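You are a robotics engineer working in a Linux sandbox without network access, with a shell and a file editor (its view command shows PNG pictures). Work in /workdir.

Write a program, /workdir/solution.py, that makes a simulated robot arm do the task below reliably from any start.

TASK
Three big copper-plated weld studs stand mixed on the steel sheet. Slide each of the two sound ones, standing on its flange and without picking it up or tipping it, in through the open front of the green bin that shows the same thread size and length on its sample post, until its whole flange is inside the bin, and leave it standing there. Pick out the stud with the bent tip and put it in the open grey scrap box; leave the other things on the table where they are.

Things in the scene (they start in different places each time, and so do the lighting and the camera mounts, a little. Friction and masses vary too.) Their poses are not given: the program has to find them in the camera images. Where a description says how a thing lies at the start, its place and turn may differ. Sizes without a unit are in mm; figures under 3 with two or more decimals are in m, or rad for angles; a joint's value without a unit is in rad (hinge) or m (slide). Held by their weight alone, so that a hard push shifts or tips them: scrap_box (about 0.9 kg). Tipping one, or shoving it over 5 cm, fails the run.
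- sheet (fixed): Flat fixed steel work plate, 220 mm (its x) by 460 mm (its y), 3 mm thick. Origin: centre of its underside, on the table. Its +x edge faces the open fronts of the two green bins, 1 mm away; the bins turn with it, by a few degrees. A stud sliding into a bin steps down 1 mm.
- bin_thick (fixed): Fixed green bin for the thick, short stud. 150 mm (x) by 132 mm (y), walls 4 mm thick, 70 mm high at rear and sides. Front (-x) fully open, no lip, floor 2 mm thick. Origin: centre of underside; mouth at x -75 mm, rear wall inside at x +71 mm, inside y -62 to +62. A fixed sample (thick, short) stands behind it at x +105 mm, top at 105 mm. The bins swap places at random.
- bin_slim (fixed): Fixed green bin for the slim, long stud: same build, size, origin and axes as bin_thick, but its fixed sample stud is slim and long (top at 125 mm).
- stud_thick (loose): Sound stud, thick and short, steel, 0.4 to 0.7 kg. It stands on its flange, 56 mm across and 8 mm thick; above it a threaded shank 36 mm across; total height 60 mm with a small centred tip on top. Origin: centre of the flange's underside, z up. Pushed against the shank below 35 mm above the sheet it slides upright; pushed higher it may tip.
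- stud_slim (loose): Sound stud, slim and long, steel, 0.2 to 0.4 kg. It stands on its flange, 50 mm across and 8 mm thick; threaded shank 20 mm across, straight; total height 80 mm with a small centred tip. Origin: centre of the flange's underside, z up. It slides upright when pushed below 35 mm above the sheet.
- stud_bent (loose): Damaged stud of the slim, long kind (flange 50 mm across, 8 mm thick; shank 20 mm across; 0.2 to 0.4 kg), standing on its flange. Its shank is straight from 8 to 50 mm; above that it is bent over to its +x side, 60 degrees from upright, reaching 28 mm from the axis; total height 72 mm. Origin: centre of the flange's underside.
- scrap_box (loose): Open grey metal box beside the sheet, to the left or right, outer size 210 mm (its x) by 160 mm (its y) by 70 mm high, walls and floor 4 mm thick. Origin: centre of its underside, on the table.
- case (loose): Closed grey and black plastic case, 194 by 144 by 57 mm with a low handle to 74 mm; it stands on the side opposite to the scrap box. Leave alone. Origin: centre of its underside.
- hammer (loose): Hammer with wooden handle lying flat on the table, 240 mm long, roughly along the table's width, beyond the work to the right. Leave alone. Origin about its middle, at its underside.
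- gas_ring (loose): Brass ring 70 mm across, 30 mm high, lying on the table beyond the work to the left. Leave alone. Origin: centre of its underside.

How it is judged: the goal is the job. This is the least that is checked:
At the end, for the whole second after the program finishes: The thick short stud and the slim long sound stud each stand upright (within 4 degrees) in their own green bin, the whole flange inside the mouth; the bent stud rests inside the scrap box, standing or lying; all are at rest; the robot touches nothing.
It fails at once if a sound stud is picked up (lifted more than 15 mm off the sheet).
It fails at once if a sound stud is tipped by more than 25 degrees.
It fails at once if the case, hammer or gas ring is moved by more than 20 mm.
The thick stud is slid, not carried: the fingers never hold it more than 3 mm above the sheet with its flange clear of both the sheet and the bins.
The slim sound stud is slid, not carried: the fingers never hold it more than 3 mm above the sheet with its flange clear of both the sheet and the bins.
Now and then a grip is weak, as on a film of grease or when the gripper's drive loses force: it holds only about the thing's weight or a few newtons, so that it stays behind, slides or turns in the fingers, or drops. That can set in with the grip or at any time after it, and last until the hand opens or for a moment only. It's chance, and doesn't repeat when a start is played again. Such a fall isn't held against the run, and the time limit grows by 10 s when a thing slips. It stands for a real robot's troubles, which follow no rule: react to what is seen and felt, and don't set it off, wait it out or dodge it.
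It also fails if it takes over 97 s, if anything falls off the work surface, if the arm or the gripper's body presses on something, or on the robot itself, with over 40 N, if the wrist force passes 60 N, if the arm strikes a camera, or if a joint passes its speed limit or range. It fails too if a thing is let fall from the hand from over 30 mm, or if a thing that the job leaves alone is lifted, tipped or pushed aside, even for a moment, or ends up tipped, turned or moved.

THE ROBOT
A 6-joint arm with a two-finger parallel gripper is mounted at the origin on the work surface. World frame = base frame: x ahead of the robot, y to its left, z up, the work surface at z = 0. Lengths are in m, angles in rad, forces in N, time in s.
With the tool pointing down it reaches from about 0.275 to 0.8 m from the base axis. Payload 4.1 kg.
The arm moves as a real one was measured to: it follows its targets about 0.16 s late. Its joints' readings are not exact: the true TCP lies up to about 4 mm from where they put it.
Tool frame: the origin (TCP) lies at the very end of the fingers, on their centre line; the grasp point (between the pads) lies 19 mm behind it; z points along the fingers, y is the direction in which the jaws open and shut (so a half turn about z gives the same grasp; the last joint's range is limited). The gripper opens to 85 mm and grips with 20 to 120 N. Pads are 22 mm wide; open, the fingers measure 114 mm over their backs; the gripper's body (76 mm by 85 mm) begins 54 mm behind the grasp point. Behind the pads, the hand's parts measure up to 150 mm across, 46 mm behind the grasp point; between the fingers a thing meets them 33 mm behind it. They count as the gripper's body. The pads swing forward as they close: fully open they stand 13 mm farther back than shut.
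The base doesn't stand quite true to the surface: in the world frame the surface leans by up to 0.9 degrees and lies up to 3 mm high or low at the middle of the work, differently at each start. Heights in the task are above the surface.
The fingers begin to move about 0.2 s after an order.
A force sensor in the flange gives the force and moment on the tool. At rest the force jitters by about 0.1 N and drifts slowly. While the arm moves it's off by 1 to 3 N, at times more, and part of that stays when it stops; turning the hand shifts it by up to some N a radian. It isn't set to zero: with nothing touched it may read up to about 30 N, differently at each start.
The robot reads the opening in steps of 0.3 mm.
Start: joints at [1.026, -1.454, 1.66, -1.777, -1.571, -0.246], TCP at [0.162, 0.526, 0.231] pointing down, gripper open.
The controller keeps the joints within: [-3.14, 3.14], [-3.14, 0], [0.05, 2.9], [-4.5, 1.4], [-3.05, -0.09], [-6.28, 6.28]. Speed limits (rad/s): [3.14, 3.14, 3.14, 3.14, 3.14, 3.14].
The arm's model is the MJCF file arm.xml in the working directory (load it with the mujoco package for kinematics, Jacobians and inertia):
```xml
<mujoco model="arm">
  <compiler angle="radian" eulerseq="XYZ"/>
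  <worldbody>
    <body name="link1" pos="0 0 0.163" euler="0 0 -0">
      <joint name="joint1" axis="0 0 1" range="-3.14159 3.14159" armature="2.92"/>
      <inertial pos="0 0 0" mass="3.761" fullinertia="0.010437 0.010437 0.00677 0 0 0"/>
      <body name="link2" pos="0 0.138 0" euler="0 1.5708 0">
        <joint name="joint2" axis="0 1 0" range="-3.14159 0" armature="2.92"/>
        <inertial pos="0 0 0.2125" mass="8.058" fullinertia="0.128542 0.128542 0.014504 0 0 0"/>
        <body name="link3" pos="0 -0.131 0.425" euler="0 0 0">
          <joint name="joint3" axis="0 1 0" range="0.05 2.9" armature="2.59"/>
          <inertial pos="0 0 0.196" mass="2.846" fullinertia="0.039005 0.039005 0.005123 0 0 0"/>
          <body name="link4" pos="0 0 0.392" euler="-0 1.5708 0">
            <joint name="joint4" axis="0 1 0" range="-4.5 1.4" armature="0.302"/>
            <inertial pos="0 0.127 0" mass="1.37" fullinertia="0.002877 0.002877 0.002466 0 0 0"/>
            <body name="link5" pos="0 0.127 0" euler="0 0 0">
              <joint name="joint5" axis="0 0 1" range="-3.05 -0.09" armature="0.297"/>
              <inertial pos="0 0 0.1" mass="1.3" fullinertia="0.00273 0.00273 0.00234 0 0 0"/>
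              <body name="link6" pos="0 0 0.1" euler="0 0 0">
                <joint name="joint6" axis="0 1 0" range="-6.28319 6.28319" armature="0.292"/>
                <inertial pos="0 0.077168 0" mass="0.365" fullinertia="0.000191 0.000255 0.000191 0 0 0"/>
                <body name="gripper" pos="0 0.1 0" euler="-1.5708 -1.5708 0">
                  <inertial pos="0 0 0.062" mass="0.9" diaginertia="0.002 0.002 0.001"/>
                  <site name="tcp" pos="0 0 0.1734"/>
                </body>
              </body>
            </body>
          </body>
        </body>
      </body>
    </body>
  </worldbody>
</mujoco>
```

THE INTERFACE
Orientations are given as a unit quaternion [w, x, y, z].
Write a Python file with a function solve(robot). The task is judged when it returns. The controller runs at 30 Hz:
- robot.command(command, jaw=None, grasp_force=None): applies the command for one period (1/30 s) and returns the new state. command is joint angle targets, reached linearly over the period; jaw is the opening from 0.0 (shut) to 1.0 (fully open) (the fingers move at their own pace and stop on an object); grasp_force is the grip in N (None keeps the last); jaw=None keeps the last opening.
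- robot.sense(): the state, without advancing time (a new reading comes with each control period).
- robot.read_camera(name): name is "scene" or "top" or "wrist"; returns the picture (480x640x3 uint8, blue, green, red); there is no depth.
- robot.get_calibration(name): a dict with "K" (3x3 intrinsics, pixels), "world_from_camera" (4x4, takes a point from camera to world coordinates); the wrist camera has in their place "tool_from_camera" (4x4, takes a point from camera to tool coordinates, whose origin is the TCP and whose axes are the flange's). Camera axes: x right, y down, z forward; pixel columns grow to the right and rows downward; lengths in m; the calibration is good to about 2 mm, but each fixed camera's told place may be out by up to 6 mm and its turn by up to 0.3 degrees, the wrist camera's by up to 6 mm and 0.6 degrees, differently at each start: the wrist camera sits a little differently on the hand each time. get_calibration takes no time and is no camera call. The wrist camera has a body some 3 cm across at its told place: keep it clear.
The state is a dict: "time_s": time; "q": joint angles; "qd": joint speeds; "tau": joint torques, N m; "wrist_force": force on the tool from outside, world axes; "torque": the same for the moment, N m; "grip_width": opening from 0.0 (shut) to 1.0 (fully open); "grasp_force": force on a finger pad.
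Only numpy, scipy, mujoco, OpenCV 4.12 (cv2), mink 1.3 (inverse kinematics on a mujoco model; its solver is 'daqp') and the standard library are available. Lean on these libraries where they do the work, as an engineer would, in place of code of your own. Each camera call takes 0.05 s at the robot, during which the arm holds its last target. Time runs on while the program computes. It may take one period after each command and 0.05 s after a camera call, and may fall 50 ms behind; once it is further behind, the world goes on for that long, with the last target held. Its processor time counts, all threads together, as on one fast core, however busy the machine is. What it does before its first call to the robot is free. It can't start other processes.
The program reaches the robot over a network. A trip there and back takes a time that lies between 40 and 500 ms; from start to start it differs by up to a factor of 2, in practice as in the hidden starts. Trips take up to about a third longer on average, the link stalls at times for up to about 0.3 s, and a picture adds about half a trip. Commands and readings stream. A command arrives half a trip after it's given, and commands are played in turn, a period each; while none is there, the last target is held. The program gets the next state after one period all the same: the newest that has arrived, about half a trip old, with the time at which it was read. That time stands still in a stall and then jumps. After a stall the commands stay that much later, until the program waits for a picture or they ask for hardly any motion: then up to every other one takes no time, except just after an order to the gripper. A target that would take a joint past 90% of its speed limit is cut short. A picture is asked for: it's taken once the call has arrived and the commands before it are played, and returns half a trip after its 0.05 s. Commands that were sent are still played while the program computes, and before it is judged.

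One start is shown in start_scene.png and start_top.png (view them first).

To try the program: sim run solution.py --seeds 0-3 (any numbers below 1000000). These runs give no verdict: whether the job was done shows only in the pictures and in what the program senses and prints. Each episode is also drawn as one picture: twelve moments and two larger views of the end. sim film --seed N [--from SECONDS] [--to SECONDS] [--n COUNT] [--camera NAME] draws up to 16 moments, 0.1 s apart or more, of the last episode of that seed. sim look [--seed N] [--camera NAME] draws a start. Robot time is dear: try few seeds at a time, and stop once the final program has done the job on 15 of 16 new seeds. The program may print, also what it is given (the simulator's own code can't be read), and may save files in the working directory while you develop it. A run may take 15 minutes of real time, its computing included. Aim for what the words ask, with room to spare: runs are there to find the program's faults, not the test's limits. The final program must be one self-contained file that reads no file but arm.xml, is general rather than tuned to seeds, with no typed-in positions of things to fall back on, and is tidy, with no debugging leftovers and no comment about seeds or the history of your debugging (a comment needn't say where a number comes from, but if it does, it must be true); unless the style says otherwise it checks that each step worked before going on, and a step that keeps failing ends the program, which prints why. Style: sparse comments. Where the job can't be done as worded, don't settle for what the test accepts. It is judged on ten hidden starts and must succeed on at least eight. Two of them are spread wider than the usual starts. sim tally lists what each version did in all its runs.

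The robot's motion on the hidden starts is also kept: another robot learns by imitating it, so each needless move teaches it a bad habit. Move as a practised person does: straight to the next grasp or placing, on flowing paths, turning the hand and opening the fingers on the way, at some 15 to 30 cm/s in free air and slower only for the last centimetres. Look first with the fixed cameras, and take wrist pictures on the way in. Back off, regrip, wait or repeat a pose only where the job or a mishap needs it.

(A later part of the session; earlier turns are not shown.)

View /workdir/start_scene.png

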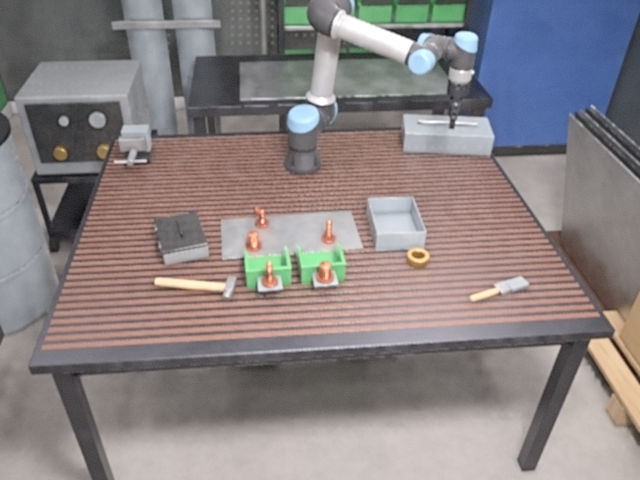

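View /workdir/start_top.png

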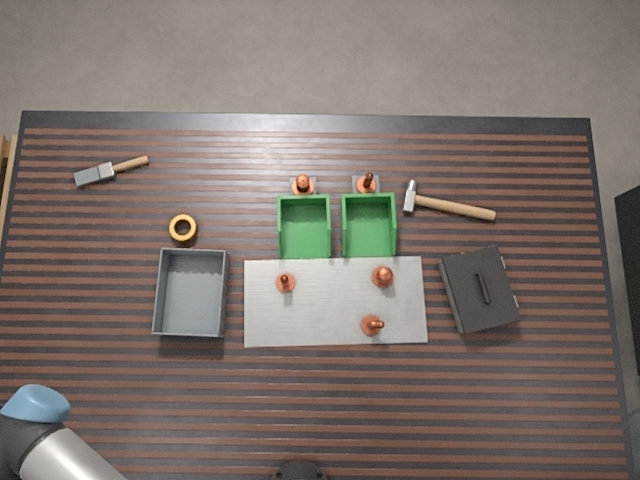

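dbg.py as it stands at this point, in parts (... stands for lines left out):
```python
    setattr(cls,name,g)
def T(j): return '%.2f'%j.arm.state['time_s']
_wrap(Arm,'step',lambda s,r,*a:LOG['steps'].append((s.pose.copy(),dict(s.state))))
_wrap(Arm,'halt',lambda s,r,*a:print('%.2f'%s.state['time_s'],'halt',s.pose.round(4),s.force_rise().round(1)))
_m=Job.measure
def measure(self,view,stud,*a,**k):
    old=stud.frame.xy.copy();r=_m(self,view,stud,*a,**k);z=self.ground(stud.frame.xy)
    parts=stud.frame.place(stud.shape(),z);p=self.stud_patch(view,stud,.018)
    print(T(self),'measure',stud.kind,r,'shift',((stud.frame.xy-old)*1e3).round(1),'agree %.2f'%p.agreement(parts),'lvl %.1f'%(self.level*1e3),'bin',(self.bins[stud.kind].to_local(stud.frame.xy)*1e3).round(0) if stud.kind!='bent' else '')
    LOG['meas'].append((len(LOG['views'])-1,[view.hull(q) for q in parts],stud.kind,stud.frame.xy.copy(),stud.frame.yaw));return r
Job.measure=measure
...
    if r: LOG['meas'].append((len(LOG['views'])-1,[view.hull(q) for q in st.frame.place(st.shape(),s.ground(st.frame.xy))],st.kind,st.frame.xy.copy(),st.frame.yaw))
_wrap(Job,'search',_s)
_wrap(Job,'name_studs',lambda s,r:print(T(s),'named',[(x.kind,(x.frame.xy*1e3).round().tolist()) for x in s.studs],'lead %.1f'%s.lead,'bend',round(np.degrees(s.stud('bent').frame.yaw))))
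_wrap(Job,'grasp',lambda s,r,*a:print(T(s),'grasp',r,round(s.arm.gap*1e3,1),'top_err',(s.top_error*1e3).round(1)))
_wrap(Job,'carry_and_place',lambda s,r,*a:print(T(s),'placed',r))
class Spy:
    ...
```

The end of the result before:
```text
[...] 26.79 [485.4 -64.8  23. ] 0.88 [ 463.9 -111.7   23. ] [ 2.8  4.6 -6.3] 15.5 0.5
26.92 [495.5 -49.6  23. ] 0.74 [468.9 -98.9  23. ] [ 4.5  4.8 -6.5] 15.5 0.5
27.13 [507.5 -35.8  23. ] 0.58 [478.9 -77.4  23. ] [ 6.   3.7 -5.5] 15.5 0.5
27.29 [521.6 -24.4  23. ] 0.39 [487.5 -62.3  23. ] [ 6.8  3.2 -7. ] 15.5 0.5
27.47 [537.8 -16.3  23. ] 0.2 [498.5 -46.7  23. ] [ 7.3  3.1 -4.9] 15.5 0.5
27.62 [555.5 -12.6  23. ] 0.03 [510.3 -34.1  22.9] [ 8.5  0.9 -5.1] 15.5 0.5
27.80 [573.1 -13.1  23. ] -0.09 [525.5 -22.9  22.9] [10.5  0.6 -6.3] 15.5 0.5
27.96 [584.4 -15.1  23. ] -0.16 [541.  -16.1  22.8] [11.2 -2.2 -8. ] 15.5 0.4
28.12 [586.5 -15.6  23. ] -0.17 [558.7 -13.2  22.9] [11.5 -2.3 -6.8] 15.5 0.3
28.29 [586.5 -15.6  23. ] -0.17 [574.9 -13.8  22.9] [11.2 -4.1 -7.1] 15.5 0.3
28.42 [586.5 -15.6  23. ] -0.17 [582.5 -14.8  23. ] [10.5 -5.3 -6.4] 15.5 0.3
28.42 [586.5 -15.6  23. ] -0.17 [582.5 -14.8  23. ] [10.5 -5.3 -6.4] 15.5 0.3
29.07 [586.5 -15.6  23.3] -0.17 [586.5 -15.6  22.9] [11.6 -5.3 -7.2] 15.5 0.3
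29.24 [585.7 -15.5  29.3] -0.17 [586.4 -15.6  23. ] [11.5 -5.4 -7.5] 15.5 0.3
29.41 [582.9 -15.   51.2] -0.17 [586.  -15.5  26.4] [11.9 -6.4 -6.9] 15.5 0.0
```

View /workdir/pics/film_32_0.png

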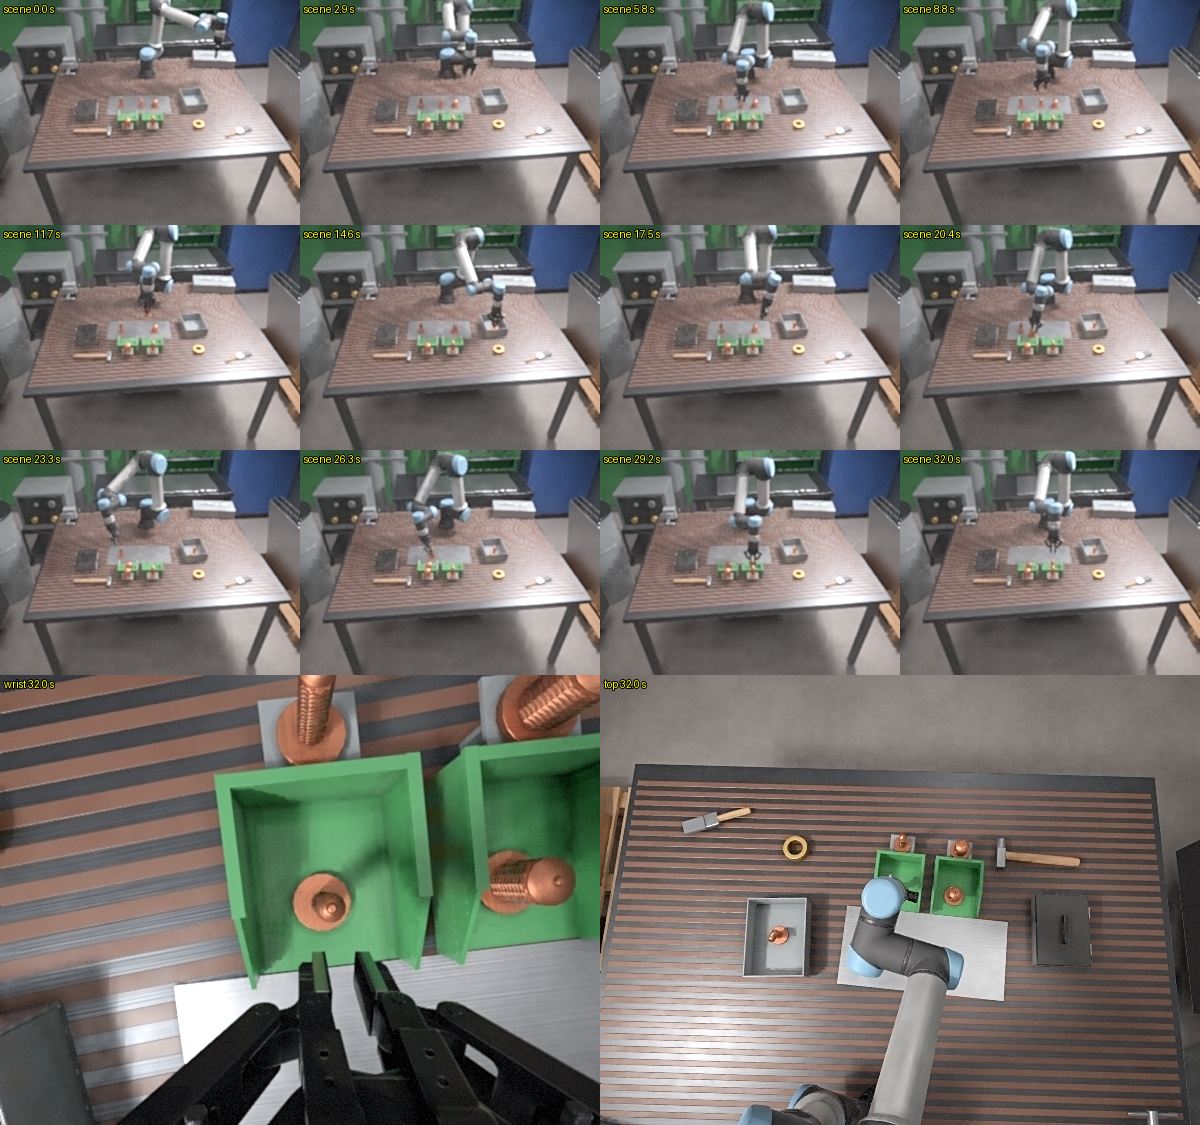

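```bash
cd /workdir; cat > t6.py <<'E'
from t5 import *
truth={0:.01,1:-.1,2:.06,3:.18,4:.03,5:.16,6:-.06,7:-.01,8:-.04,9:.05,10:.15,11:-.18,12:-.12,13:-.15,14:.12,15:-.04,16:.02,17:.06,18:.1,19:.06,20:.18,21:.1,22:.17,23:.12}
def tex(view,xy,lo,hi,dil):
    z=SHEET_TOP
    disc=Frame(xy).place([rod([0,0,.007],[0,0,.008],.0215)],z)
    L=np.log(view.light+10)
    p=Patch(view,L,disc,0)
    free=view.cover(Frame(xy).place(SHAPE['slim'][1:],z),p.pixels,1.5)<.1
    f=ramp(np.abs(L-np.median(p.values[free])),lo,hi)
    if dil: f=cv2.morphologyEx(f,cv2.MORPH_CLOSE,np.ones((dil,dil),np.uint8))
    p=Patch(view,f,disc,0)
    return {'slim':np.array([p.cost(Frame(xy).place(SHAPE['slim'][1:],z))]),'bent':np.array([p.cost(Frame(xy,y).place(SHAPE['bent'][1:],z)) for y in BEND_TURNS])}
R=[]
for i in range(24):
    j=load(i);top=j.fixed_view('top');pair=[s for s in j.studs if s.kind!='thick'];pair.sort(key=lambda s:abs(j.sheet.to_local(s.frame.xy)[1]-truth[i]))
    b,s=pair;row=[]
    for w,lo,hi,dil in((0,.03,.1,0),(.5,.03,.12,3),(.5,.05,.2,3),(.5,.04,.15,0),(1,.05,.2,2),(1,.08,.25,3)):
        cb,cs=tex(top,b.frame.xy,lo,hi,dil),tex(top,s.frame.xy,lo,hi,dil)
        f=lambda st,c,k:(st.costs[k]+w*c[k]).min()
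        row.append(f(b,cb,'slim')+f(s,cs,'bent')-f(b,cb,'bent')-f(s,cs,'slim'))
    print(i,np.round(row,1));R.append(row)
print((np.array(R)<0).sum(0),(np.array(R)<3).sum(0))
E
OMP_NUM_THREADS=1 python t6.py
```

```text
0 [ 8.  42.6 44.  36.9 52.6 80.3]
1 [ 1.4 23.4 27.2 23.9 45.9 45.4]
2 [-2.5 -4.1 -2.8 -2.9  2.3 -2.2]
3 [13.4 18.1 17.7 17.  14.2 11.6]
4 [ 6.9 35.1 32.2 30.4 58.2 42.6]
5 [ 6.7 11.4 12.2 11.8 -1.8  8.3]
6 [13.  34.5 26.7 24.7 34.5 32.6]
7 [ -3.9 -10.4  -8.4  -7.   -2.7  -8. ]
8 [ -7.1 -40.5 -42.6 -41.5 -63.5 -77.5]
9 [ 0.2 24.  22.8 16.8 49.4 39.6]
10 [14.9 39.6 37.8 35.5 56.8 56.4]
11 [18.8 35.6 39.4 39.1 36.5 42.7]
12 [-1.5 23.5 26.  16.8 27.1 44.1]
13 [  3.1  -2.5  -5.4  -4.4  -9.9 -11.8]
14 [19.   8.6 12.8 11.5  0.2  9. ]
15 [14.9 16.4 17.6 12.4 10.8 15.6]
16 [12.4 11.8 23.2 22.  25.3 42.3]
17 [14.  29.4 25.8 19.  16.8 22.3]
18 [  2.4 -10.  -10.3  -6.9 -16.7 -17. ]
19 [ -0.7  -3.3  -5.1  -7.6  -6.7 -21.3]
20 [10.9 35.8 32.7 26.2 32.4 39.1]
21 [-0.   6.9  6.3  7.4 10.5  1.5]
22 [ -0.   -9.3 -10.6  -8.3 -26.6 -20.4]
23 [ 1.1 -0.9 -0.1  0.3  4.2  4.8]
[7 8 8 7 7 7] [11  8  8  8  9  8]
```

```bash
cd /workdir; python - <<'E'
s=open('solution.py').read()
s=s.replace('''GRIP_FORCE, FORK_FORCE, KNOCK_FORCE, TOUCH_FORCE = 30.0, 60.0, 25.0, 5.0
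AIR_SPEED, NEAR_SPEED, PUSH_SPEED, MEET_SPEED, TOUCH_SPEED, TURN_SPEED = 0.27, 0.10, 0.11, 0.05, 0.02, 1.6
''','''GRIP_FORCE, FORK_FORCE, KNOCK_FORCE, TOUCH_FORCE = 20.0, 60.0, 22.0, 5.0
AIR_SPEED, LIFT_SPEED, NEAR_SPEED, PUSH_SPEED, MEET_SPEED, TOUCH_SPEED = 0.27, 0.2, 0.09, 0.12, 0.05, 0.016
TURN_SPEED = 1.6
''')
s=s.replace('''def match_kinds(''','''def bin_patch(view, parts, margin, usable):
    """The surroundings of a stud in a bin. It mirrors the green, so all that is not fully green counts."""
    scale = view.pixels_per_metre()
    patch = Patch(view, view.copper, parts, round(margin * scale), usable, step=max(1, round(scale / 650)))
    green = min(np.percentile(patch.values, 25), -0.05) if len(patch.values) else -0.05
    patch.values = ramp(patch.values, 0.55 * green, 0.05 * green)
    return patch


def match_kinds(''')
s=s.replace("def rank_pushes(kind, tracks, solids, sheet, hand_yaw, yaw_weight=0.015, keep=40):","def rank_pushes(kind, tracks, solids, sheet, keep=60):")
s=s.replace("yaw_weight * np.abs(wrap(course[:, 0] - hand_yaw))","0.015 * np.abs(wrap(course[:, 0] - sheet.yaw))")
s=s.replace('''    in_bins = np.min([solid.distance(tracks) for solid in solids], axis=0)
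    room = np.minimum(on_sheet, in_bins) - FLANGE_RADIUS[kind]
    room = room + np.maximum(0.012 - room[:, :1], 0) * np.exp(-np.cumsum(pace, axis=1) / 0.03)
    room = room.min(1)
''','''    room = np.min([on_sheet] + [solid.distance(tracks) for solid in solids], axis=0) - FLANGE_RADIUS[kind]
    # A stud that already stands in a tight spot may leave it.
    room = (room + np.maximum(0.014 - room[:, :1], 0) * np.exp(-np.cumsum(pace, axis=1) / 0.03)).min(1)
''')
s=s.replace('''    velocity = np.gradient(tracks, axis=1)
    pace, course = np.linalg.norm(velocity, axis=-1), np.unwrap(np.arctan2(velocity[..., 1], velocity[..., 0]))
    curvature = (np.abs(np.gradient(course, axis=1)) / pace).max(1)
''','''    velocity = np.gradient(tracks, axis=1)
    pace, course = np.linalg.norm(velocity, axis=-1), np.unwrap(np.arctan2(velocity[..., 1], velocity[..., 0]))
    curvature = (np.abs(np.gradient(course, axis=1)) / (pace + 1e-9)).max(1)
    tracks, pace, course, curvature = (a[curvature < 1 / MIN_RADIUS] for a in (tracks, pace, course, curvature))
''').replace("np.flatnonzero((room > 0.009) & (curvature < 1 / 0.035))","np.flatnonzero(room > 0.009)").replace("BIN_DEPTH = 0.058","BIN_DEPTH, MIN_RADIUS = 0.058, 0.035")
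s=s.replace("wrap(self.yaws[0] - near_yaw, 2 * np.pi)","wrap(self.yaws[0] - near_yaw)")
a=s.index('    def force_rise(self)')
s=s[:a]+'''    def force_rise(self):
        return self.forces[-1] - np.median(self.forces[:10], axis=0)

    def move(self, waypoints, speeds, gap=None, until=None, ease=0.12):
        """Follows the waypoints; returns False if `until` or a knock cut the move short.

        The fingers go to `gap` as soon as they are high enough to be clear of the studs.
        """
        path, self.forces = timed([self.pose, *waypoints], speeds, ease), self.forces[-1:]
        for i, pose in enumerate(path):
            if gap is not None and pose[2] > CLEAR_Z - 0.02:
                self.step(pose, gap, FORK_FORCE)
                gap = None
            else:
                self.step(pose)
            if np.linalg.norm(self.force_rise()) > KNOCK_FORCE or until and until():
                if np.linalg.norm(self.force_rise()) > TOUCH_FORCE:
                    self.back_off(path[i::-1])
                return False
        return True

    def back_off(self, trail):
        """Returns along the trail of past targets to just before the place of contact."""
        distances = np.linalg.norm(trail[:, :3] - self.tool()[:3, 3], axis=1)
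        before = np.flatnonzero((np.arange(len(trail)) > distances.argmin()) & (distances > 0.002))
        for pose in np.linspace(self.pose, trail[before[0] if len(before) else -1], 4)[1:]:
            self.step(pose)
        self.hold(lambda: False, 0.4)

    def touch_down(self, lowest):
        """Sinks until something is felt. The target keeps close to the reading, as the link may stall."""
        self.forces = self.forces[-3:]
        for _ in range(6 * RATE):
            height = self.tool()[2, 3]
            if self.force_rise()[2] > TOUCH_FORCE:
                self.step([*self.pose[:2], height + 0.001, *self.pose[3:]])
                return True
            if height < lowest:
                break
            z = min(self.pose[2], max(self.pose[2] - TOUCH_SPEED / RATE, height - 0.004))
            self.step([*self.pose[:2], z, *self.pose[3:]])
        return False

    def hold(self, done, seconds):
        for _ in range(round(seconds * RATE)):
            if done():
                return True
            self.step(self.pose)
        return done()

    def way_up(self):
        """The waypoint, if one is needed, that lifts the fingers up and back, clear of everything."""
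        rise = CLEAR_Z - self.pose[2]
        xy = self.pose[:2] - unit(self.pose[3]) * rise * np.tan(self.pose[4]) / 2
        return [[*xy, CLEAR_Z, *self.pose[3:]]] if rise > 0.005 else []

    def go(self, goal, gap=None):
        if not self.move([*self.way_up(), goal], AIR_SPEED, gap):
            raise Failure("the hand ran into something in free air")


# --------------------------------------------------------------------- job

@dataclass(eq=False)
class Stud:
    frame: Frame
    costs: dict
    kind: str = ""
    lying_shape: list = None
    seen_close: bool = False
    done: bool = False

    def shape(self):
        return self.lying_shape or SHAPE[self.kind]


class Job:
    def __init__(self, robot):
        self.robot, self.arm = robot, Arm(robot)
        self.mount = WristMount(robot.get_calibration("wrist"))
        self.top_shift, self.planned = np.zeros(2), None
        top, scene = self.fixed_view("top"), self.fixed_view("scene")
        bins, plain = find_bins(top), plain_areas(top)
        self.sheet = find_sheet(top, plain, bins)
        self.box, self.case = find_box_and_case(top, scene, plain, self.sheet)
        self.bins = name_bins((top, scene), bins)
        self.slat_pitch = find_slat_pitch(top, self.sheet)
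        self.studs = [Stud(Frame(xy), dict.fromkeys(SHAPE, 0.0)) for xy in find_stud_spots(top, self.sheet)]
        for view, backdrop in ((scene, self.on_sheet(scene)), (top, self.backdrop(top, self.sheet.xy))):
            places = [self.weigh_kinds(view, stud, 0.012, backdrop) for stud in self.studs]
        self.name_studs()
        for stud, place in zip(self.studs, places):
            stud.frame.xy = place[stud.kind]

    def run(self):
        self.find_bent()
        for _ in range(2):
            self.scrap_bent()
            self.slide_sound()
            if self.check_result():
                return
        raise Failure("a stud is still not in its place")

    # seeing

    def stud(self, kind):
        return next(stud for stud in self.studs if stud.kind == kind)

    def ground(self, xy):
        if self.in_box(xy, 0):
            return BOX_FLOOR
        return SHEET_TOP if np.all(np.abs(self.sheet.to_local(xy)) < SHEET_HALF + 0.005) else 0.001

    def in_box(self, xy, margin):
        return np.all(np.abs(self.box.to_local(xy)) < BOX_HALF - margin)

    def in_bin(self, stud, margin):
        x, y = self.bins[stud.kind].to_local(stud.frame.xy)
        return margin + FLANGE_RADIUS[stud.kind] - BIN_HALF[0] < x < BIN_HALF[0] and abs(y) < BIN_INNER

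    def fixed_view(self, name):
        calibration = self.robot.get_calibration(name)
        camera = np.array(calibration["world_from_camera"])
        if name == "top":
            camera[:2, 3] += self.top_shift
        return View(self.robot.read_camera(name), np.array(calibration["K"]), camera)

    def wrist_view(self, calibrate=False):
        arm = self.arm
        arm.hold(lambda: np.linalg.norm(arm.tool()[:3, 3] - arm.pose[:3]) < 0.004, 0.6)
        image = self.robot.read_camera("wrist")
        arm.state = self.robot.sense()
        if calibrate:
            self.mount.learn(image, arm.gap)
        tool = arm.tool()
        view = View(image, self.mount.intrinsics, tool @ self.mount.tool_from_camera())
        view.hidden = view.mask([part @ tool[:3, :3].T + tool[:3, 3] for part in hand_outline(arm.gap)])
        return view

    def on_sheet(self, view):
        return view.mask(self.sheet.place([block(SHEET_HALF - 0.009, 0)], SHEET_TOP))

    def backdrop(self, view, xy):
        """Pixels where copper can only be a stud: the sheet, the bins, the box, and the dark slats near xy."""
        floors = [frame.place([block(BIN_HALF - [0, 0.012], 0) - [0.02, 0, 0]])[0] for frame in self.bins.values()]
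        safe = self.on_sheet(view) | (view.red < -8) | view.mask(floors + self.box.place([block(BOX_HALF - 0.012, WALL_TOP)]))
        height, width = safe.shape
        table = view.on_plane(np.stack(np.meshgrid(np.arange(1.5, width, 4), np.arange(1.5, height, 4)), -1), 0.0)
        near = (np.linalg.norm(table - xy, axis=-1) < 0.25) & ~(safe | view.hidden)[2::4, 2::4]
        colour = np.clip(view.copper[2::4, 2::4][near], 0, 0.1)
        waves = 2 * np.pi * table[..., 0] / self.slat_pitch
        phase = np.angle(np.sum((colour - colour.mean()) * np.exp(1j * waves[near]))) if len(colour) else 0.0
        dark = np.cos(cv2.resize(np.float32(waves - phase), (width, height))) < -0.55
        return (safe | dark) & ~view.hidden

    def others(self, view, stud):
        """Pixels that may show a sample or a stud other than this one."""
        parts = [Frame(frame.to_world(SAMPLE_SPOT)).place([1.2 * STUD_ROOM[0]], SAMPLE_BASE)[0] for frame in self.bins.values()]
        for other in self.studs:
            if other is not stud:
                shape = [1.2 * part for part in other.shape()] if other.seen_close else STUD_ROOM
                parts += other.frame.place(shape)
        return view.mask(parts)

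    def weigh_kinds(self, view, stud, margin, backdrop):
        """Adds the picture's evidence on what kind the stud is; returns its best place for each kind."""
        patch = copper_patch(view, stud.frame.place(STUD_ROOM), margin, backdrop & ~self.others(view, stud))
        places, costs = match_kinds(patch, stud.frame.xy, SHEET_TOP, SHAPE)
        stud.costs = {kind: stud.costs[kind] + costs[kind] for kind in SHAPE}
        return places

    def name_studs(self):
        order, self.lead = assign([stud.costs for stud in self.studs], SHAPE)
        for stud, kind in zip(self.studs, order):
            stud.kind = kind
            stud.frame.yaw = BEND_TURNS[stud.costs[kind].argmin()]

    def in_view(self, view, stud):
        pixels = np.round(view.project(np.vstack(stud.frame.place(stud.shape())))).astype(int)
        inside = np.all((pixels >= 0) & (pixels < view.hidden.shape[::-1]), axis=1)
        return np.count_nonzero(~view.hidden[pixels[inside, 1], pixels[inside, 0]]) > 0.85 * len(pixels)

    def align(self, shift):
        """Moves all that the top camera found by its error, as measured with the wrist camera."""
        self.top_shift = shift
        for frame in [self.sheet, self.box, self.case, *self.bins.values(), *(stud.frame for stud in self.studs)]:
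            frame.xy = frame.xy + shift

    def stud_patch(self, view, stud):
        room, free = stud.frame.place(STUD_ROOM), ~self.others(view, stud)
        if stud.kind in SOUND and self.in_bin(stud, 0):
            inside = view.mask(self.bins[stud.kind].place([block(BIN_HALF - 0.007, WALL_TOP)]))
            return bin_patch(view, room, 0.018, inside & free & ~view.hidden)
        return copper_patch(view, room, 0.018, self.backdrop(view, stud.frame.xy) & free)

    def measure(self, view, stud):
        """Refines the place of a stud that stands about where it is expected; False if it does not."""
        patch, yaw = self.stud_patch(view, stud), stud.frame.yaw

        def model(xy):
            return Frame(xy, yaw).place(stud.shape(), SHEET_TOP)

        xy = patch.fit(model, stud.frame.xy, [0.005, 0.005], (6, 1.5))
        if patch.agreement(model(xy)) < 0.6:
            return False
        stud.frame.xy, stud.seen_close = xy, True
        return True

    def search(self, view, stud):
        """Looks for a stray stud in the whole picture; False if it is not in it."""
        usable, scale = self.backdrop(view, stud.frame.xy) & ~self.others(view, stud), view.pixels_per_metre()
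        copper, weight = (cv2.GaussianBlur(np.float32(image), (0, 0), 0.007 * scale)
                          for image in (ramp(view.copper, 0.025, 0.065) * usable, usable))
        spots = [view.on_plane(region.mean(0), 0.018) for region in blobs(copper > 0.6 * weight + 0.03, 0.0005 * scale ** 2)]
        shapes = [SHAPE["bent"], *LYING_SHAPES] if stud.kind == "bent" else [stud.shape()]
        for xy in [xy for xy in spots if 0.25 < np.linalg.norm(xy) < 0.85][:3]:
            z, usable = self.ground(xy), self.backdrop(view, xy) & ~self.others(view, stud)
            patch = copper_patch(view, Frame(xy).place([rod([0, 0, 0], [0, 0, 0.04], 0.055)], z), 0.008, usable)

            def cost(guess):
                return patch.cost(guess[0].place(guess[1], z))

            guesses = []
            for shape, yaw in product(shapes, BEND_TURNS[::2]):
                middle = np.vstack(Frame(xy, yaw).place(shape, z)).mean(0)
                guesses.append((Frame(2 * xy - view.on_plane(view.project(middle), 0.018), yaw), shape))
            frame, shape = min(((patch.fit_frame(shape, frame, z, (0.004 * scale + 1, 1.5)), shape)
                                for frame, shape in sorted(guesses, key=cost)[:10]), key=cost)
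            if patch.agreement(frame.place(shape, z)) > 0.5:
                stud.frame, stud.lying_shape = frame, None if shape is shapes[0] else shape
                return True
        return False

    def look_at(self, stud, yaw, aside):
        """Brings the wrist camera over the stud, `aside` to its left or right to show its profile."""
        camera = (hand_rotation(0, 0) @ self.mount.told[:3, 3])[:2]
        spots = Frame(stud.frame.xy, yaw).to_world([[0.03, aside], [0.03, -aside]] - camera)
        xy = min(spots, key=lambda xy: np.linalg.norm(xy - self.arm.pose[:2]) + 10 * max(0.29 - np.linalg.norm(xy), 0))
        self.arm.go([*xy, LOOK_Z, yaw, 0], GRASP_GAP)
        return self.wrist_view(calibrate=True)

    def find_bent(self):
        """The fixed cameras often cannot tell the two slim studs apart, so the wrist camera has the last word."""
        for look in range(TRIES):
            pair, target = [stud for stud in self.studs if stud.kind != "thick"], self.stud("bent")
            if look == 0 and self.lead < 5:
                target = min(pair, key=lambda stud: np.linalg.norm(stud.frame.xy - self.arm.pose[:2]))
            elif target.seen_close:
                target = self.stud("slim")
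            view = self.look_at(target, self.grasp_yaw(target) if target.kind == "bent" else self.arm.pose[3] / 2, 0.1)
            seen = [stud for stud in pair if stud is target or self.in_view(view, stud)]
            places = [self.weigh_kinds(view, stud, 0.022, self.backdrop(view, stud.frame.xy)) for stud in seen]
            self.name_studs()
            if look == 0:
                self.align(np.mean([place[stud.kind] - stud.frame.xy for stud, place in zip(seen, places)], axis=0))
            for stud in self.studs:
                if stud in seen or self.in_view(view, stud):
                    self.measure(view, stud)
            if self.stud("bent").seen_close and self.lead > 20:
                return
        raise Failure("the bent stud cannot be told from the sound slim one")

    def recover(self, stud):
        """Finds a stud that is not where it should be, and sees it at rest."""
        print(f"the {stud.kind} stud is not where it should be; looking for it")
        arm, self.planned = self.arm, None
        arm.go([*arm.pose[:2], max(arm.pose[2], LOOK_Z), arm.pose[3], 0], GRASP_GAP)
        view = self.wrist_view()
        for _ in range(TRIES + 1):
            before = stud.frame.xy
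            if self.search(view, stud):
                still = np.linalg.norm(stud.frame.xy - before) < 0.008
                if self.in_box(stud.frame.xy, 0.01) or still and self.in_view(view, stud):
                    return
            else:
                bearing = np.arctan2(arm.pose[1], arm.pose[0])
                arm.go([*0.36 * unit(bearing - np.copysign(1.0, bearing)), 0.2, *arm.pose[3:]])
                if not self.search(self.fixed_view("top"), stud):
                    break
                if self.in_box(stud.frame.xy, 0.01):
                    return
            view = self.look_at(stud, self.grasp_yaw(stud) if stud.kind == "bent" else arm.pose[3], 0.03)
        raise Failure(f"the {stud.kind} stud cannot be found")

    # the bent stud

    def solids(self, places):
        """The things that stay where they are, and sound studs at the given places."""
        solids = [Solid(self.box, BOX_HALF, WALL_TOP), Solid(self.case, CASE_HALF, CASE_TOP),
                  Solid(self.case, np.array([0.05, 0.01]), 0.074)]
        walls = [([0, side * 0.064], [0.075, 0.002]) for side in (-1, 1)] + [([0.073, 0], [0.002, 0.066])]
        solids += [Solid(Frame(frame.to_world(at), frame.yaw), np.array(half), WALL_TOP)
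                   for frame in self.bins.values() for at, half in walls]
        return solids + [solid for kind, xy in places.items() for solid in stud_solids(kind, xy)]

    def sound_places(self):
        return {kind: self.stud(kind).frame.xy for kind in SOUND}

    def grasp_yaw(self, stud):
        """The jaws shut across the plane of the bend, or across the lying shank."""
        middle = (self.arm.pose[3] + self.sheet.yaw) / 2
        return middle + wrap(stud.frame.yaw - middle, np.pi)

    def grasp(self, stud):
        arm, xy, ground = self.arm, stud.frame.xy, self.ground(stud.frame.xy)
        z, solids = ground + (0.004 if stud.lying_shape else GRASP_HEIGHT), self.solids(self.sound_places())
        options = []
        for twist, gap in product((0, -0.25, 0.25, -0.5, 0.5), (GRASP_GAP, 0.048, 0.038)):
            yaw = np.array(self.grasp_yaw(stud) + twist)
            room = hand_clearance(xy, z, yaw, 0, gap, solids)
            if room > 0:
                options.append((min(room, 0.012) - 0.012 * abs(twist) + 0.2 * gap, float(yaw), gap))
        if not options:
            raise Failure("the bent stud lies where the fingers cannot get at it")
        _, yaw, gap = max(options)
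        z = z + 0.008 if stud.lying_shape else z
        way = [[*xy, height, yaw, 0] for height in (CLEAR_Z, z + 0.025, z)]
        if not arm.move(way, [AIR_SPEED, LIFT_SPEED, NEAR_SPEED], gap, ease=0.1):
            return False
        if stud.lying_shape and arm.touch_down(ground - 0.015):
            arm.move([arm.pose + [0, 0, 0.003, 0, 0]], NEAR_SPEED, ease=0.05)
        arm.step(arm.pose, 0.0, GRIP_FORCE)
        self.planned = self.next_push(self.box.xy)  # while the fingers shut
        arm.hold(lambda: arm.state["grasp_force"] > 0.6 * GRIP_FORCE or arm.gap < 0.012, 1.2)
        return 0.012 < arm.gap < 0.034

    def carry_route(self, start):
        """A curve to the box that bows around the sound studs and the bins rather than passing over them."""
        bows = np.linspace(-0.16, 0.16, 17)
        side = unit(np.arctan2(*(self.box.xy - start)[::-1]) + np.pi / 2)
        routes = bezier(np.linspace(start, self.box.xy, 4) + bows[:, None, None] * np.outer([0, 1, 1, 0], side))
        below = [stud_solids(kind, xy)[0] for kind, xy in self.sound_places().items()]
        below += [Solid(frame, BIN_HALF, WALL_TOP) for frame in self.bins.values()]
        room = np.min([solid.distance(routes) for solid in below], axis=(0, 2))
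        cramped = np.maximum(0.3 - np.linalg.norm(routes, axis=-1).min(1), 0)
        return routes[np.argmin(0.25 * np.abs(bows) + np.maximum(0.04 - room, 0) + 5 * cramped)]

    def carry_and_place(self, stud):
        """True if the stud was felt to land on the floor of the box."""
        arm = self.arm
        floor = arm.pose[2] - self.ground(stud.frame.xy) + BOX_FLOOR
        next_yaw = self.planned.poses(0, self.sheet.yaw)[0, 3] if self.planned else arm.pose[3]
        route = self.carry_route(arm.pose[:2])
        yaws = np.linspace(arm.pose[3], arm.pose[3] + np.clip((next_yaw - arm.pose[3]) / 2, -0.8, 0.8), len(route))
        way = [[*xy, CARRY_Z, yaw, 0] for xy, yaw in zip(route, yaws)]
        way += [[*self.box.xy, floor + height, yaws[-1], 0] for height in (0.04, 0.008)]
        speeds = [LIFT_SPEED] + [AIR_SPEED] * (len(way) - 3) + [LIFT_SPEED, 0.07]

        def dropped():
            return arm.gap < 0.004

        def over_floor():
            return self.in_box(arm.pose[:2], 0.06) and arm.pose[2] < floor + 0.07

        arm.move(way, speeds, until=lambda: dropped() or over_floor() and arm.force_rise()[2] > TOUCH_FORCE)
        if not dropped() and not over_floor():
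            raise Failure("the bent stud was knocked on its way to the box")
        return not dropped() and arm.touch_down(floor - 0.018) and not dropped()

    def scrap_bent(self):
        arm, stud = self.arm, self.stud("bent")
        for _ in range(TRIES):
            if stud.done:
                return
            placed = self.grasp(stud) and self.carry_and_place(stud)
            gap = max(arm.gap, RELEASE_GAP)
            arm.step(arm.pose, gap)
            if not arm.hold(lambda: arm.gap > gap - 0.016, 2.0):
                raise Failure("the fingers do not open")
            if placed:
                stud.frame, stud.seen_close = Frame(self.box.xy), False
            else:
                self.recover(stud)
            stud.done = self.in_box(stud.frame.xy, 0.01)
        if not stud.done:
            raise Failure("the bent stud could not be brought to the scrap box")

    # the sound studs

    def pushes(self, kind, places, tracks, **options):
        others = {other: xy for other, xy in places.items() if other != kind}
        return rank_pushes(kind, tracks, self.solids(others), self.sheet, **options)

    def plan(self, hand, order, first=None):
        """Cost and first push of sliding the studs home in this order, after `first` if given."""
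        places, steps, cost = self.sound_places(), [first] if first else [], 0.0
        for kind in order:
            if steps:
                places[steps[-1].kind] = steps[-1].track[-1]
            found = self.pushes(kind, places, tracks_to_bin(places[kind], self.bins[kind]))
            if not found:
                return np.inf, None
            steps.append(found[0])
        for push in steps:
            cost += push.cost + 0.4 * np.linalg.norm(push.track[0] - hand)
            hand = push.track[-1]
        return cost, steps[0] if steps else None

    def next_push(self, hand):
        """The push to do now, if any: a stud straight home, or to a better start if it has no clear way."""
        places, left = self.sound_places(), [kind for kind in SOUND if not self.stud(kind).done]
        plans = [self.plan(hand, order) for order in permutations(left)]
        if min(cost for cost, _ in plans) == np.inf:
            asides = []
            for kind in left:
                ends = np.array([places[kind] + length * unit(yaw) for length in (0.05, 0.08, 0.11) for yaw in BEND_TURNS])
                ends = ends[self.sheet.to_local(ends)[:, 0] < SHEET_HALF[0] - 0.04]
                asides += self.pushes(kind, places, np.linspace(places[kind], ends, 25, axis=1), keep=len(ends))
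            porch = {kind: self.bins[kind].to_world([-0.22, 0]) for kind in left}
            asides.sort(key=lambda push: push.cost + 2 * np.linalg.norm(push.track[-1] - porch[push.kind]))
            for push in asides[:60]:
                plans.append(self.plan(hand, sorted(left, key=lambda kind: kind == push.kind), push))
                if sum(cost < np.inf for cost, _ in plans) == 3:
                    break
        return min(plans, key=lambda plan: plan[0])[1]

    def slide(self, push):
        """False if the stud is not seen where it should be, before or after the push."""
        arm, stud = self.arm, self.stud(push.kind)
        arm.go(push.poses(CLEAR_Z, self.sheet.yaw)[0], FORK_GAP[stud.kind])
        if not arm.hold(lambda: abs(arm.gap - FORK_GAP[stud.kind]) < 0.001, 2.0):
            raise Failure("the fingers do not take the opening for the fork")
        if not self.measure(self.wrist_view(calibrate=True), stud):
            return False
        shift = stud.frame.xy - push.track[0]
        if np.linalg.norm(shift) > 0.01:
            return True  # too far from the plan, which is made again
        push.track = push.track + np.linspace(1, 0, len(push.track))[:, None] ** 0.5 * shift
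        way = push.poses(SHEET_TOP + PUSH_HEIGHT, arm.pose[3])
        along = np.r_[0, np.cumsum(np.linalg.norm(np.diff(push.track, axis=0), axis=1))][:-1]
        speeds = np.r_[LIFT_SPEED, NEAR_SPEED, MEET_SPEED, np.interp(along, [0.005, 0.03], [MEET_SPEED, PUSH_SPEED])]
        finished = arm.move([way[0] + [0, 0, 0.025, 0, 0], *way], speeds, ease=0.1)
        stud.frame.xy = arm.pose[:2] + fork_reach(stud.kind) * unit(arm.pose[3])
        if not (finished and self.measure(self.wrist_view(), stud)):
            return False
        stud.done = self.in_bin(stud, 0.012)
        return True

    def slide_sound(self):
        for _ in range(2 * TRIES):
            if all(self.stud(kind).done for kind in SOUND):
                return
            push, self.planned = self.planned or self.next_push(self.arm.pose[:2]), None
            if push is None:
                raise Failure("there is no clear way to slide the studs to their bins")
            if not self.slide(push):
                stud = self.stud(push.kind)
                self.recover(stud)
                stud.done = self.in_bin(stud, 0.012)
        if not all(self.stud(kind).done for kind in SOUND):
            raise Failure("the sound studs could not be slid into their bins")

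    def check_result(self):
        """Lifts the hand clear and looks once more; a stud that is out of place is marked as not done."""
        arm, bent = self.arm, self.stud("bent")
        arm.move(arm.way_up() or [arm.pose], LIFT_SPEED)
        view = self.wrist_view()
        for stud in map(self.stud, SOUND):
            if np.linalg.norm(stud.frame.xy - arm.pose[:2]) < 0.08:
                if not self.measure(view, stud):
                    self.recover(stud)
                stud.done = self.in_bin(stud, 0.008)
        if not (self.search(self.fixed_view("top"), bent) and self.in_box(bent.frame.xy, 0)):
            self.recover(bent)
            bent.done = self.in_box(bent.frame.xy, 0.01)
        return all(stud.done for stud in self.studs)


def solve(robot):
    try:
        Job(robot).run()
        print("done: both sound studs stand in their bins and the bent one is in the scrap box")
    except Failure as failure:
        print("stopped:", failure)
'''
open('solution.py','w').write(s)
d=open('dbg.py').read()
d=d.replace("_wrap(Arm,'halt'","_wrap(Arm,'touch_down',lambda s,r,*a:print('%.2f'%s.state['time_s'],'touch',r,round(s.pose[2]*1e3,1)))\n_wrap(Arm,'back_off'").replace("self.stud_patch(view,stud,.018)","self.stud_patch(view,stud)").replace("'lvl %.1f'%(self.level*1e3),","").replace("s.top_error","s.top_shift")
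open('dbg.py','w').write(d)
E
bash go.sh 2-5; python show.py 2 3 4 5
```

View /workdir/m0.png

```text
seed 2: stopped at 9.67 s: the program stopped with an error, or used up its computing time (9.67 s, 0.67 s of it while the program computed)
  peaks (forces smoothed over 0.04 s; joint_speed as a share of its limit): {'wrist_N': 4.08, 'joint_speed': 0.49}
  printed:
    Traceback (most recent call last):
      File "/workdir/x.py", line 1065, in solve
        try: _solve(Spy(robot))
             ~~~~~~^^^^^^^^^^^^
      File "/workdir/x.py", line 1027, in solve
        Job(robot).run()
        ~~~~~~~~~~~~~~^^
      File "/workdir/x.py", line 654, in run
        self.scrap_bent()
        ~~~~~~~~~~~~~~~^^
      File "/workdir/x.py", line 921, in scrap_bent
        placed = self.grasp(stud) and self.carry_and_place(stud)
                                      ~~~~~~~~~~~~~~~~~~~~^^^^^^
      File "/workdir/x.py", line 1038, in g
        r=f(self,*a,**k);after(self,r,*a);return r
      File "/workdir/x.py", line 914, in carry_and_place
        return not dropped() and arm.touch_down(floor - 0.018) and not dropped()
                                 ~~~~~~~~~~~~~~^^^^^^^^^^^^^^^
      File "/workdir/x.py", line 1038, in g
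        r=f(self,*a,**k);after(self,r,*a);return r
      File "/workdir/x.py", line 597, in touch_down
        self.step([*self.pose[:2], z, *self.pose[3:]])
        ~~~~~~~~~^^^^^^^^^^^^^^^^^^^^^^^^^^^^^^^^^^^^^
      File "/workdir/x.py", line 1038, in g
        r=f(self,*a,**k);after(self,r,*a);return r
      File "/workdir/x.py", line 549, in step
        self.task.set_target(mink.SE3.from_rotation_and_translation(rotation, pose[:3]))
                             ~~~~~~~~~~~~~~~~~~~~~~~~~~~~~~~~~~~~~~^^^^^^^^^^^^^^^^^^^^
    AttributeError: 'list' object has no attribute 'shape'
    0.00 named [('thick', [420.0, 78.0]), ('bent', [392.0, 211.0]), ('slim', [474.0, 144.0])] lead 2.2 bend 270
    2.99 named [('thick', [420.0, 77.0]), ('slim', [392.0, 211.0]), ('bent', [474.0, 144.0])] lead 231.7 bend 150
    2.99 measure slim True shift [-0.4 -0.6] agree 0.93 bin [-248.   32.]
    2.99 measure bent True shift [0.4 0.6] agree 0.93 bin 
    6.04 grasp True 20.0 top_err [-3.   2.7]
seed 3: stopped at 8.37 s: the program stopped with an error, or used up its computing time (8.37 s, 0.56 s of it while the program computed)
  peaks (forces smoothed over 0.04 s; joint_speed as a share of its limit): {'wrist_N': 4.17, 'joint_speed': 0.47}
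  printed:
    Traceback (most recent call last):
      File "/workdir/x.py", line 1065, in solve
        try: _solve(Spy(robot))
             ~~~~~~^^^^^^^^^^^^
      File "/workdir/x.py", line 1027, in solve
        Job(robot).run()
        ~~~~~~~~~~~~~~^^
      File "/workdir/x.py", line 654, in run
        self.scrap_bent()
        ~~~~~~~~~~~~~~~^^
      File "/workdir/x.py", line 921, in scrap_bent
        placed = self.grasp(stud) and self.carry_and_place(stud)
                                      ~~~~~~~~~~~~~~~~~~~~^^^^^^
      File "/workdir/x.py", line 1038, in g
        r=f(self,*a,**k);after(self,r,*a);return r
      File "/workdir/x.py", line 914, in carry_and_place
        return not dropped() and arm.touch_down(floor - 0.018) and not dropped()
                                 ~~~~~~~~~~~~~~^^^^^^^^^^^^^^^
      File "/workdir/x.py", line 1038, in g
        r=f(self,*a,**k);after(self,r,*a);return r
      File "/workdir/x.py", line 597, in touch_down
        self.step([*self.pose[:2], z, *self.pose[3:]])
        ~~~~~~~~~^^^^^^^^^^^^^^^^^^^^^^^^^^^^^^^^^^^^^
      File "/workdir/x.py", line 1038, in g
        r=f(self,*a,**k);after(self,r,*a);return r
      File "/workdir/x.py", line 549, in step
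        self.task.set_target(mink.SE3.from_rotation_and_translation(rotation, pose[:3]))
                             ~~~~~~~~~~~~~~~~~~~~~~~~~~~~~~~~~~~~~~^^^^^^^^^^^^^^^^^^^^
    AttributeError: 'list' object has no attribute 'shape'
    0.00 named [('thick', [427.0, -173.0]), ('slim', [446.0, 66.0]), ('bent', [459.0, 188.0])] lead 13.7 bend 300
    3.44 named [('thick', [427.0, -174.0]), ('slim', [446.0, 66.0]), ('bent', [459.0, 188.0])] lead 63.7 bend 300
    3.44 measure bent True shift [-0.1  0.1] agree 0.85 bin 
    5.53 grasp True 19.4 top_err [-2.9  6.2]
seed 4: stopped at 8.87 s: the program stopped with an error, or used up its computing time (8.87 s, 0.61 s of it while the program computed)
  peaks (forces smoothed over 0.04 s; joint_speed as a share of its limit): {'wrist_N': 3.66, 'joint_speed': 0.23}
  printed:
    Traceback (most recent call last):
      File "/workdir/x.py", line 1065, in solve
        try: _solve(Spy(robot))
             ~~~~~~^^^^^^^^^^^^
      File "/workdir/x.py", line 1027, in solve
        Job(robot).run()
        ~~~~~~~~~~~~~~^^
      File "/workdir/x.py", line 654, in run
        self.scrap_bent()
        ~~~~~~~~~~~~~~~^^
      File "/workdir/x.py", line 921, in scrap_bent
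        placed = self.grasp(stud) and self.carry_and_place(stud)
                                      ~~~~~~~~~~~~~~~~~~~~^^^^^^
      File "/workdir/x.py", line 1038, in g
        r=f(self,*a,**k);after(self,r,*a);return r
      File "/workdir/x.py", line 914, in carry_and_place
        return not dropped() and arm.touch_down(floor - 0.018) and not dropped()
                                 ~~~~~~~~~~~~~~^^^^^^^^^^^^^^^
      File "/workdir/x.py", line 1038, in g
        r=f(self,*a,**k);after(self,r,*a);return r
      File "/workdir/x.py", line 597, in touch_down
        self.step([*self.pose[:2], z, *self.pose[3:]])
        ~~~~~~~~~^^^^^^^^^^^^^^^^^^^^^^^^^^^^^^^^^^^^^
      File "/workdir/x.py", line 1038, in g
        r=f(self,*a,**k);after(self,r,*a);return r
      File "/workdir/x.py", line 549, in step
        self.task.set_target(mink.SE3.from_rotation_and_translation(rotation, pose[:3]))
                             ~~~~~~~~~~~~~~~~~~~~~~~~~~~~~~~~~~~~~~^^^^^^^^^^^^^^^^^^^^
    AttributeError: 'list' object has no attribute 'shape'
    0.00 named [('thick', [468.0, 252.0]), ('slim', [452.0, 4.0]), ('bent', [467.0, 146.0])] lead 7.4 bend 210
    3.07 named [('thick', [468.0, 252.0]), ('slim', [452.0, 4.0]), ('bent', [468.0, 147.0])] lead 168.0 bend 210
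    3.07 measure thick True shift [-4.8  1.8] agree 0.95 bin [-166.  220.]
    3.07 measure slim True shift [ 1.5 -0.4] agree 0.85 bin [-157. -192.]
    3.07 measure bent True shift [-1.4  0.5] agree 0.89 bin 
    5.41 grasp True 19.2 top_err [6.5 3. ]
seed 5: stopped at 9.12 s: the program stopped with an error, or used up its computing time (9.12 s, 0.68 s of it while the program computed)
  peaks (forces smoothed over 0.04 s; joint_speed as a share of its limit): {'wrist_N': 4.28, 'joint_speed': 0.24}
  printed:
    Traceback (most recent call last):
      File "/workdir/x.py", line 1065, in solve
        try: _solve(Spy(robot))
             ~~~~~~^^^^^^^^^^^^
      File "/workdir/x.py", line 1027, in solve
        Job(robot).run()
        ~~~~~~~~~~~~~~^^
      File "/workdir/x.py", line 654, in run
        self.scrap_bent()
        ~~~~~~~~~~~~~~~^^
      File "/workdir/x.py", line 921, in scrap_bent
        placed = self.grasp(stud) and self.carry_and_place(stud)
                                      ~~~~~~~~~~~~~~~~~~~~^^^^^^
      File "/workdir/x.py", line 1038, in g
        r=f(self,*a,**k);after(self,r,*a);return r
      File "/workdir/x.py", line 914, in carry_and_place
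        return not dropped() and arm.touch_down(floor - 0.018) and not dropped()
                                 ~~~~~~~~~~~~~~^^^^^^^^^^^^^^^
      File "/workdir/x.py", line 1038, in g
        r=f(self,*a,**k);after(self,r,*a);return r
      File "/workdir/x.py", line 597, in touch_down
        self.step([*self.pose[:2], z, *self.pose[3:]])
        ~~~~~~~~~^^^^^^^^^^^^^^^^^^^^^^^^^^^^^^^^^^^^^
      File "/workdir/x.py", line 1038, in g
        r=f(self,*a,**k);after(self,r,*a);return r
      File "/workdir/x.py", line 549, in step
        self.task.set_target(mink.SE3.from_rotation_and_translation(rotation, pose[:3]))
                             ~~~~~~~~~~~~~~~~~~~~~~~~~~~~~~~~~~~~~~^^^^^^^^^^^^^^^^^^^^
    AttributeError: 'list' object has no attribute 'shape'
    0.00 named [('thick', [455.0, 146.0]), ('slim', [432.0, 25.0]), ('bent', [437.0, 284.0])] lead 6.8 bend 240
    2.84 named [('thick', [456.0, 146.0]), ('slim', [432.0, 25.0]), ('bent', [439.0, 283.0])] lead 62.4 bend 255
    2.84 measure bent True shift [0. 0.] agree 0.90 bin 
    4.92 grasp True 19.7 top_err [-1.5  5.7]
seed 2 drawn, picture: /workdir/pics/film_36_2.png
seed 3 drawn, picture: /workdir/pics/film_36_3.png
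seed 4 drawn, picture: /workdir/pics/film_36_4.png
seed 5 drawn, picture: /workdir/pics/film_36_5.png
4 run
```

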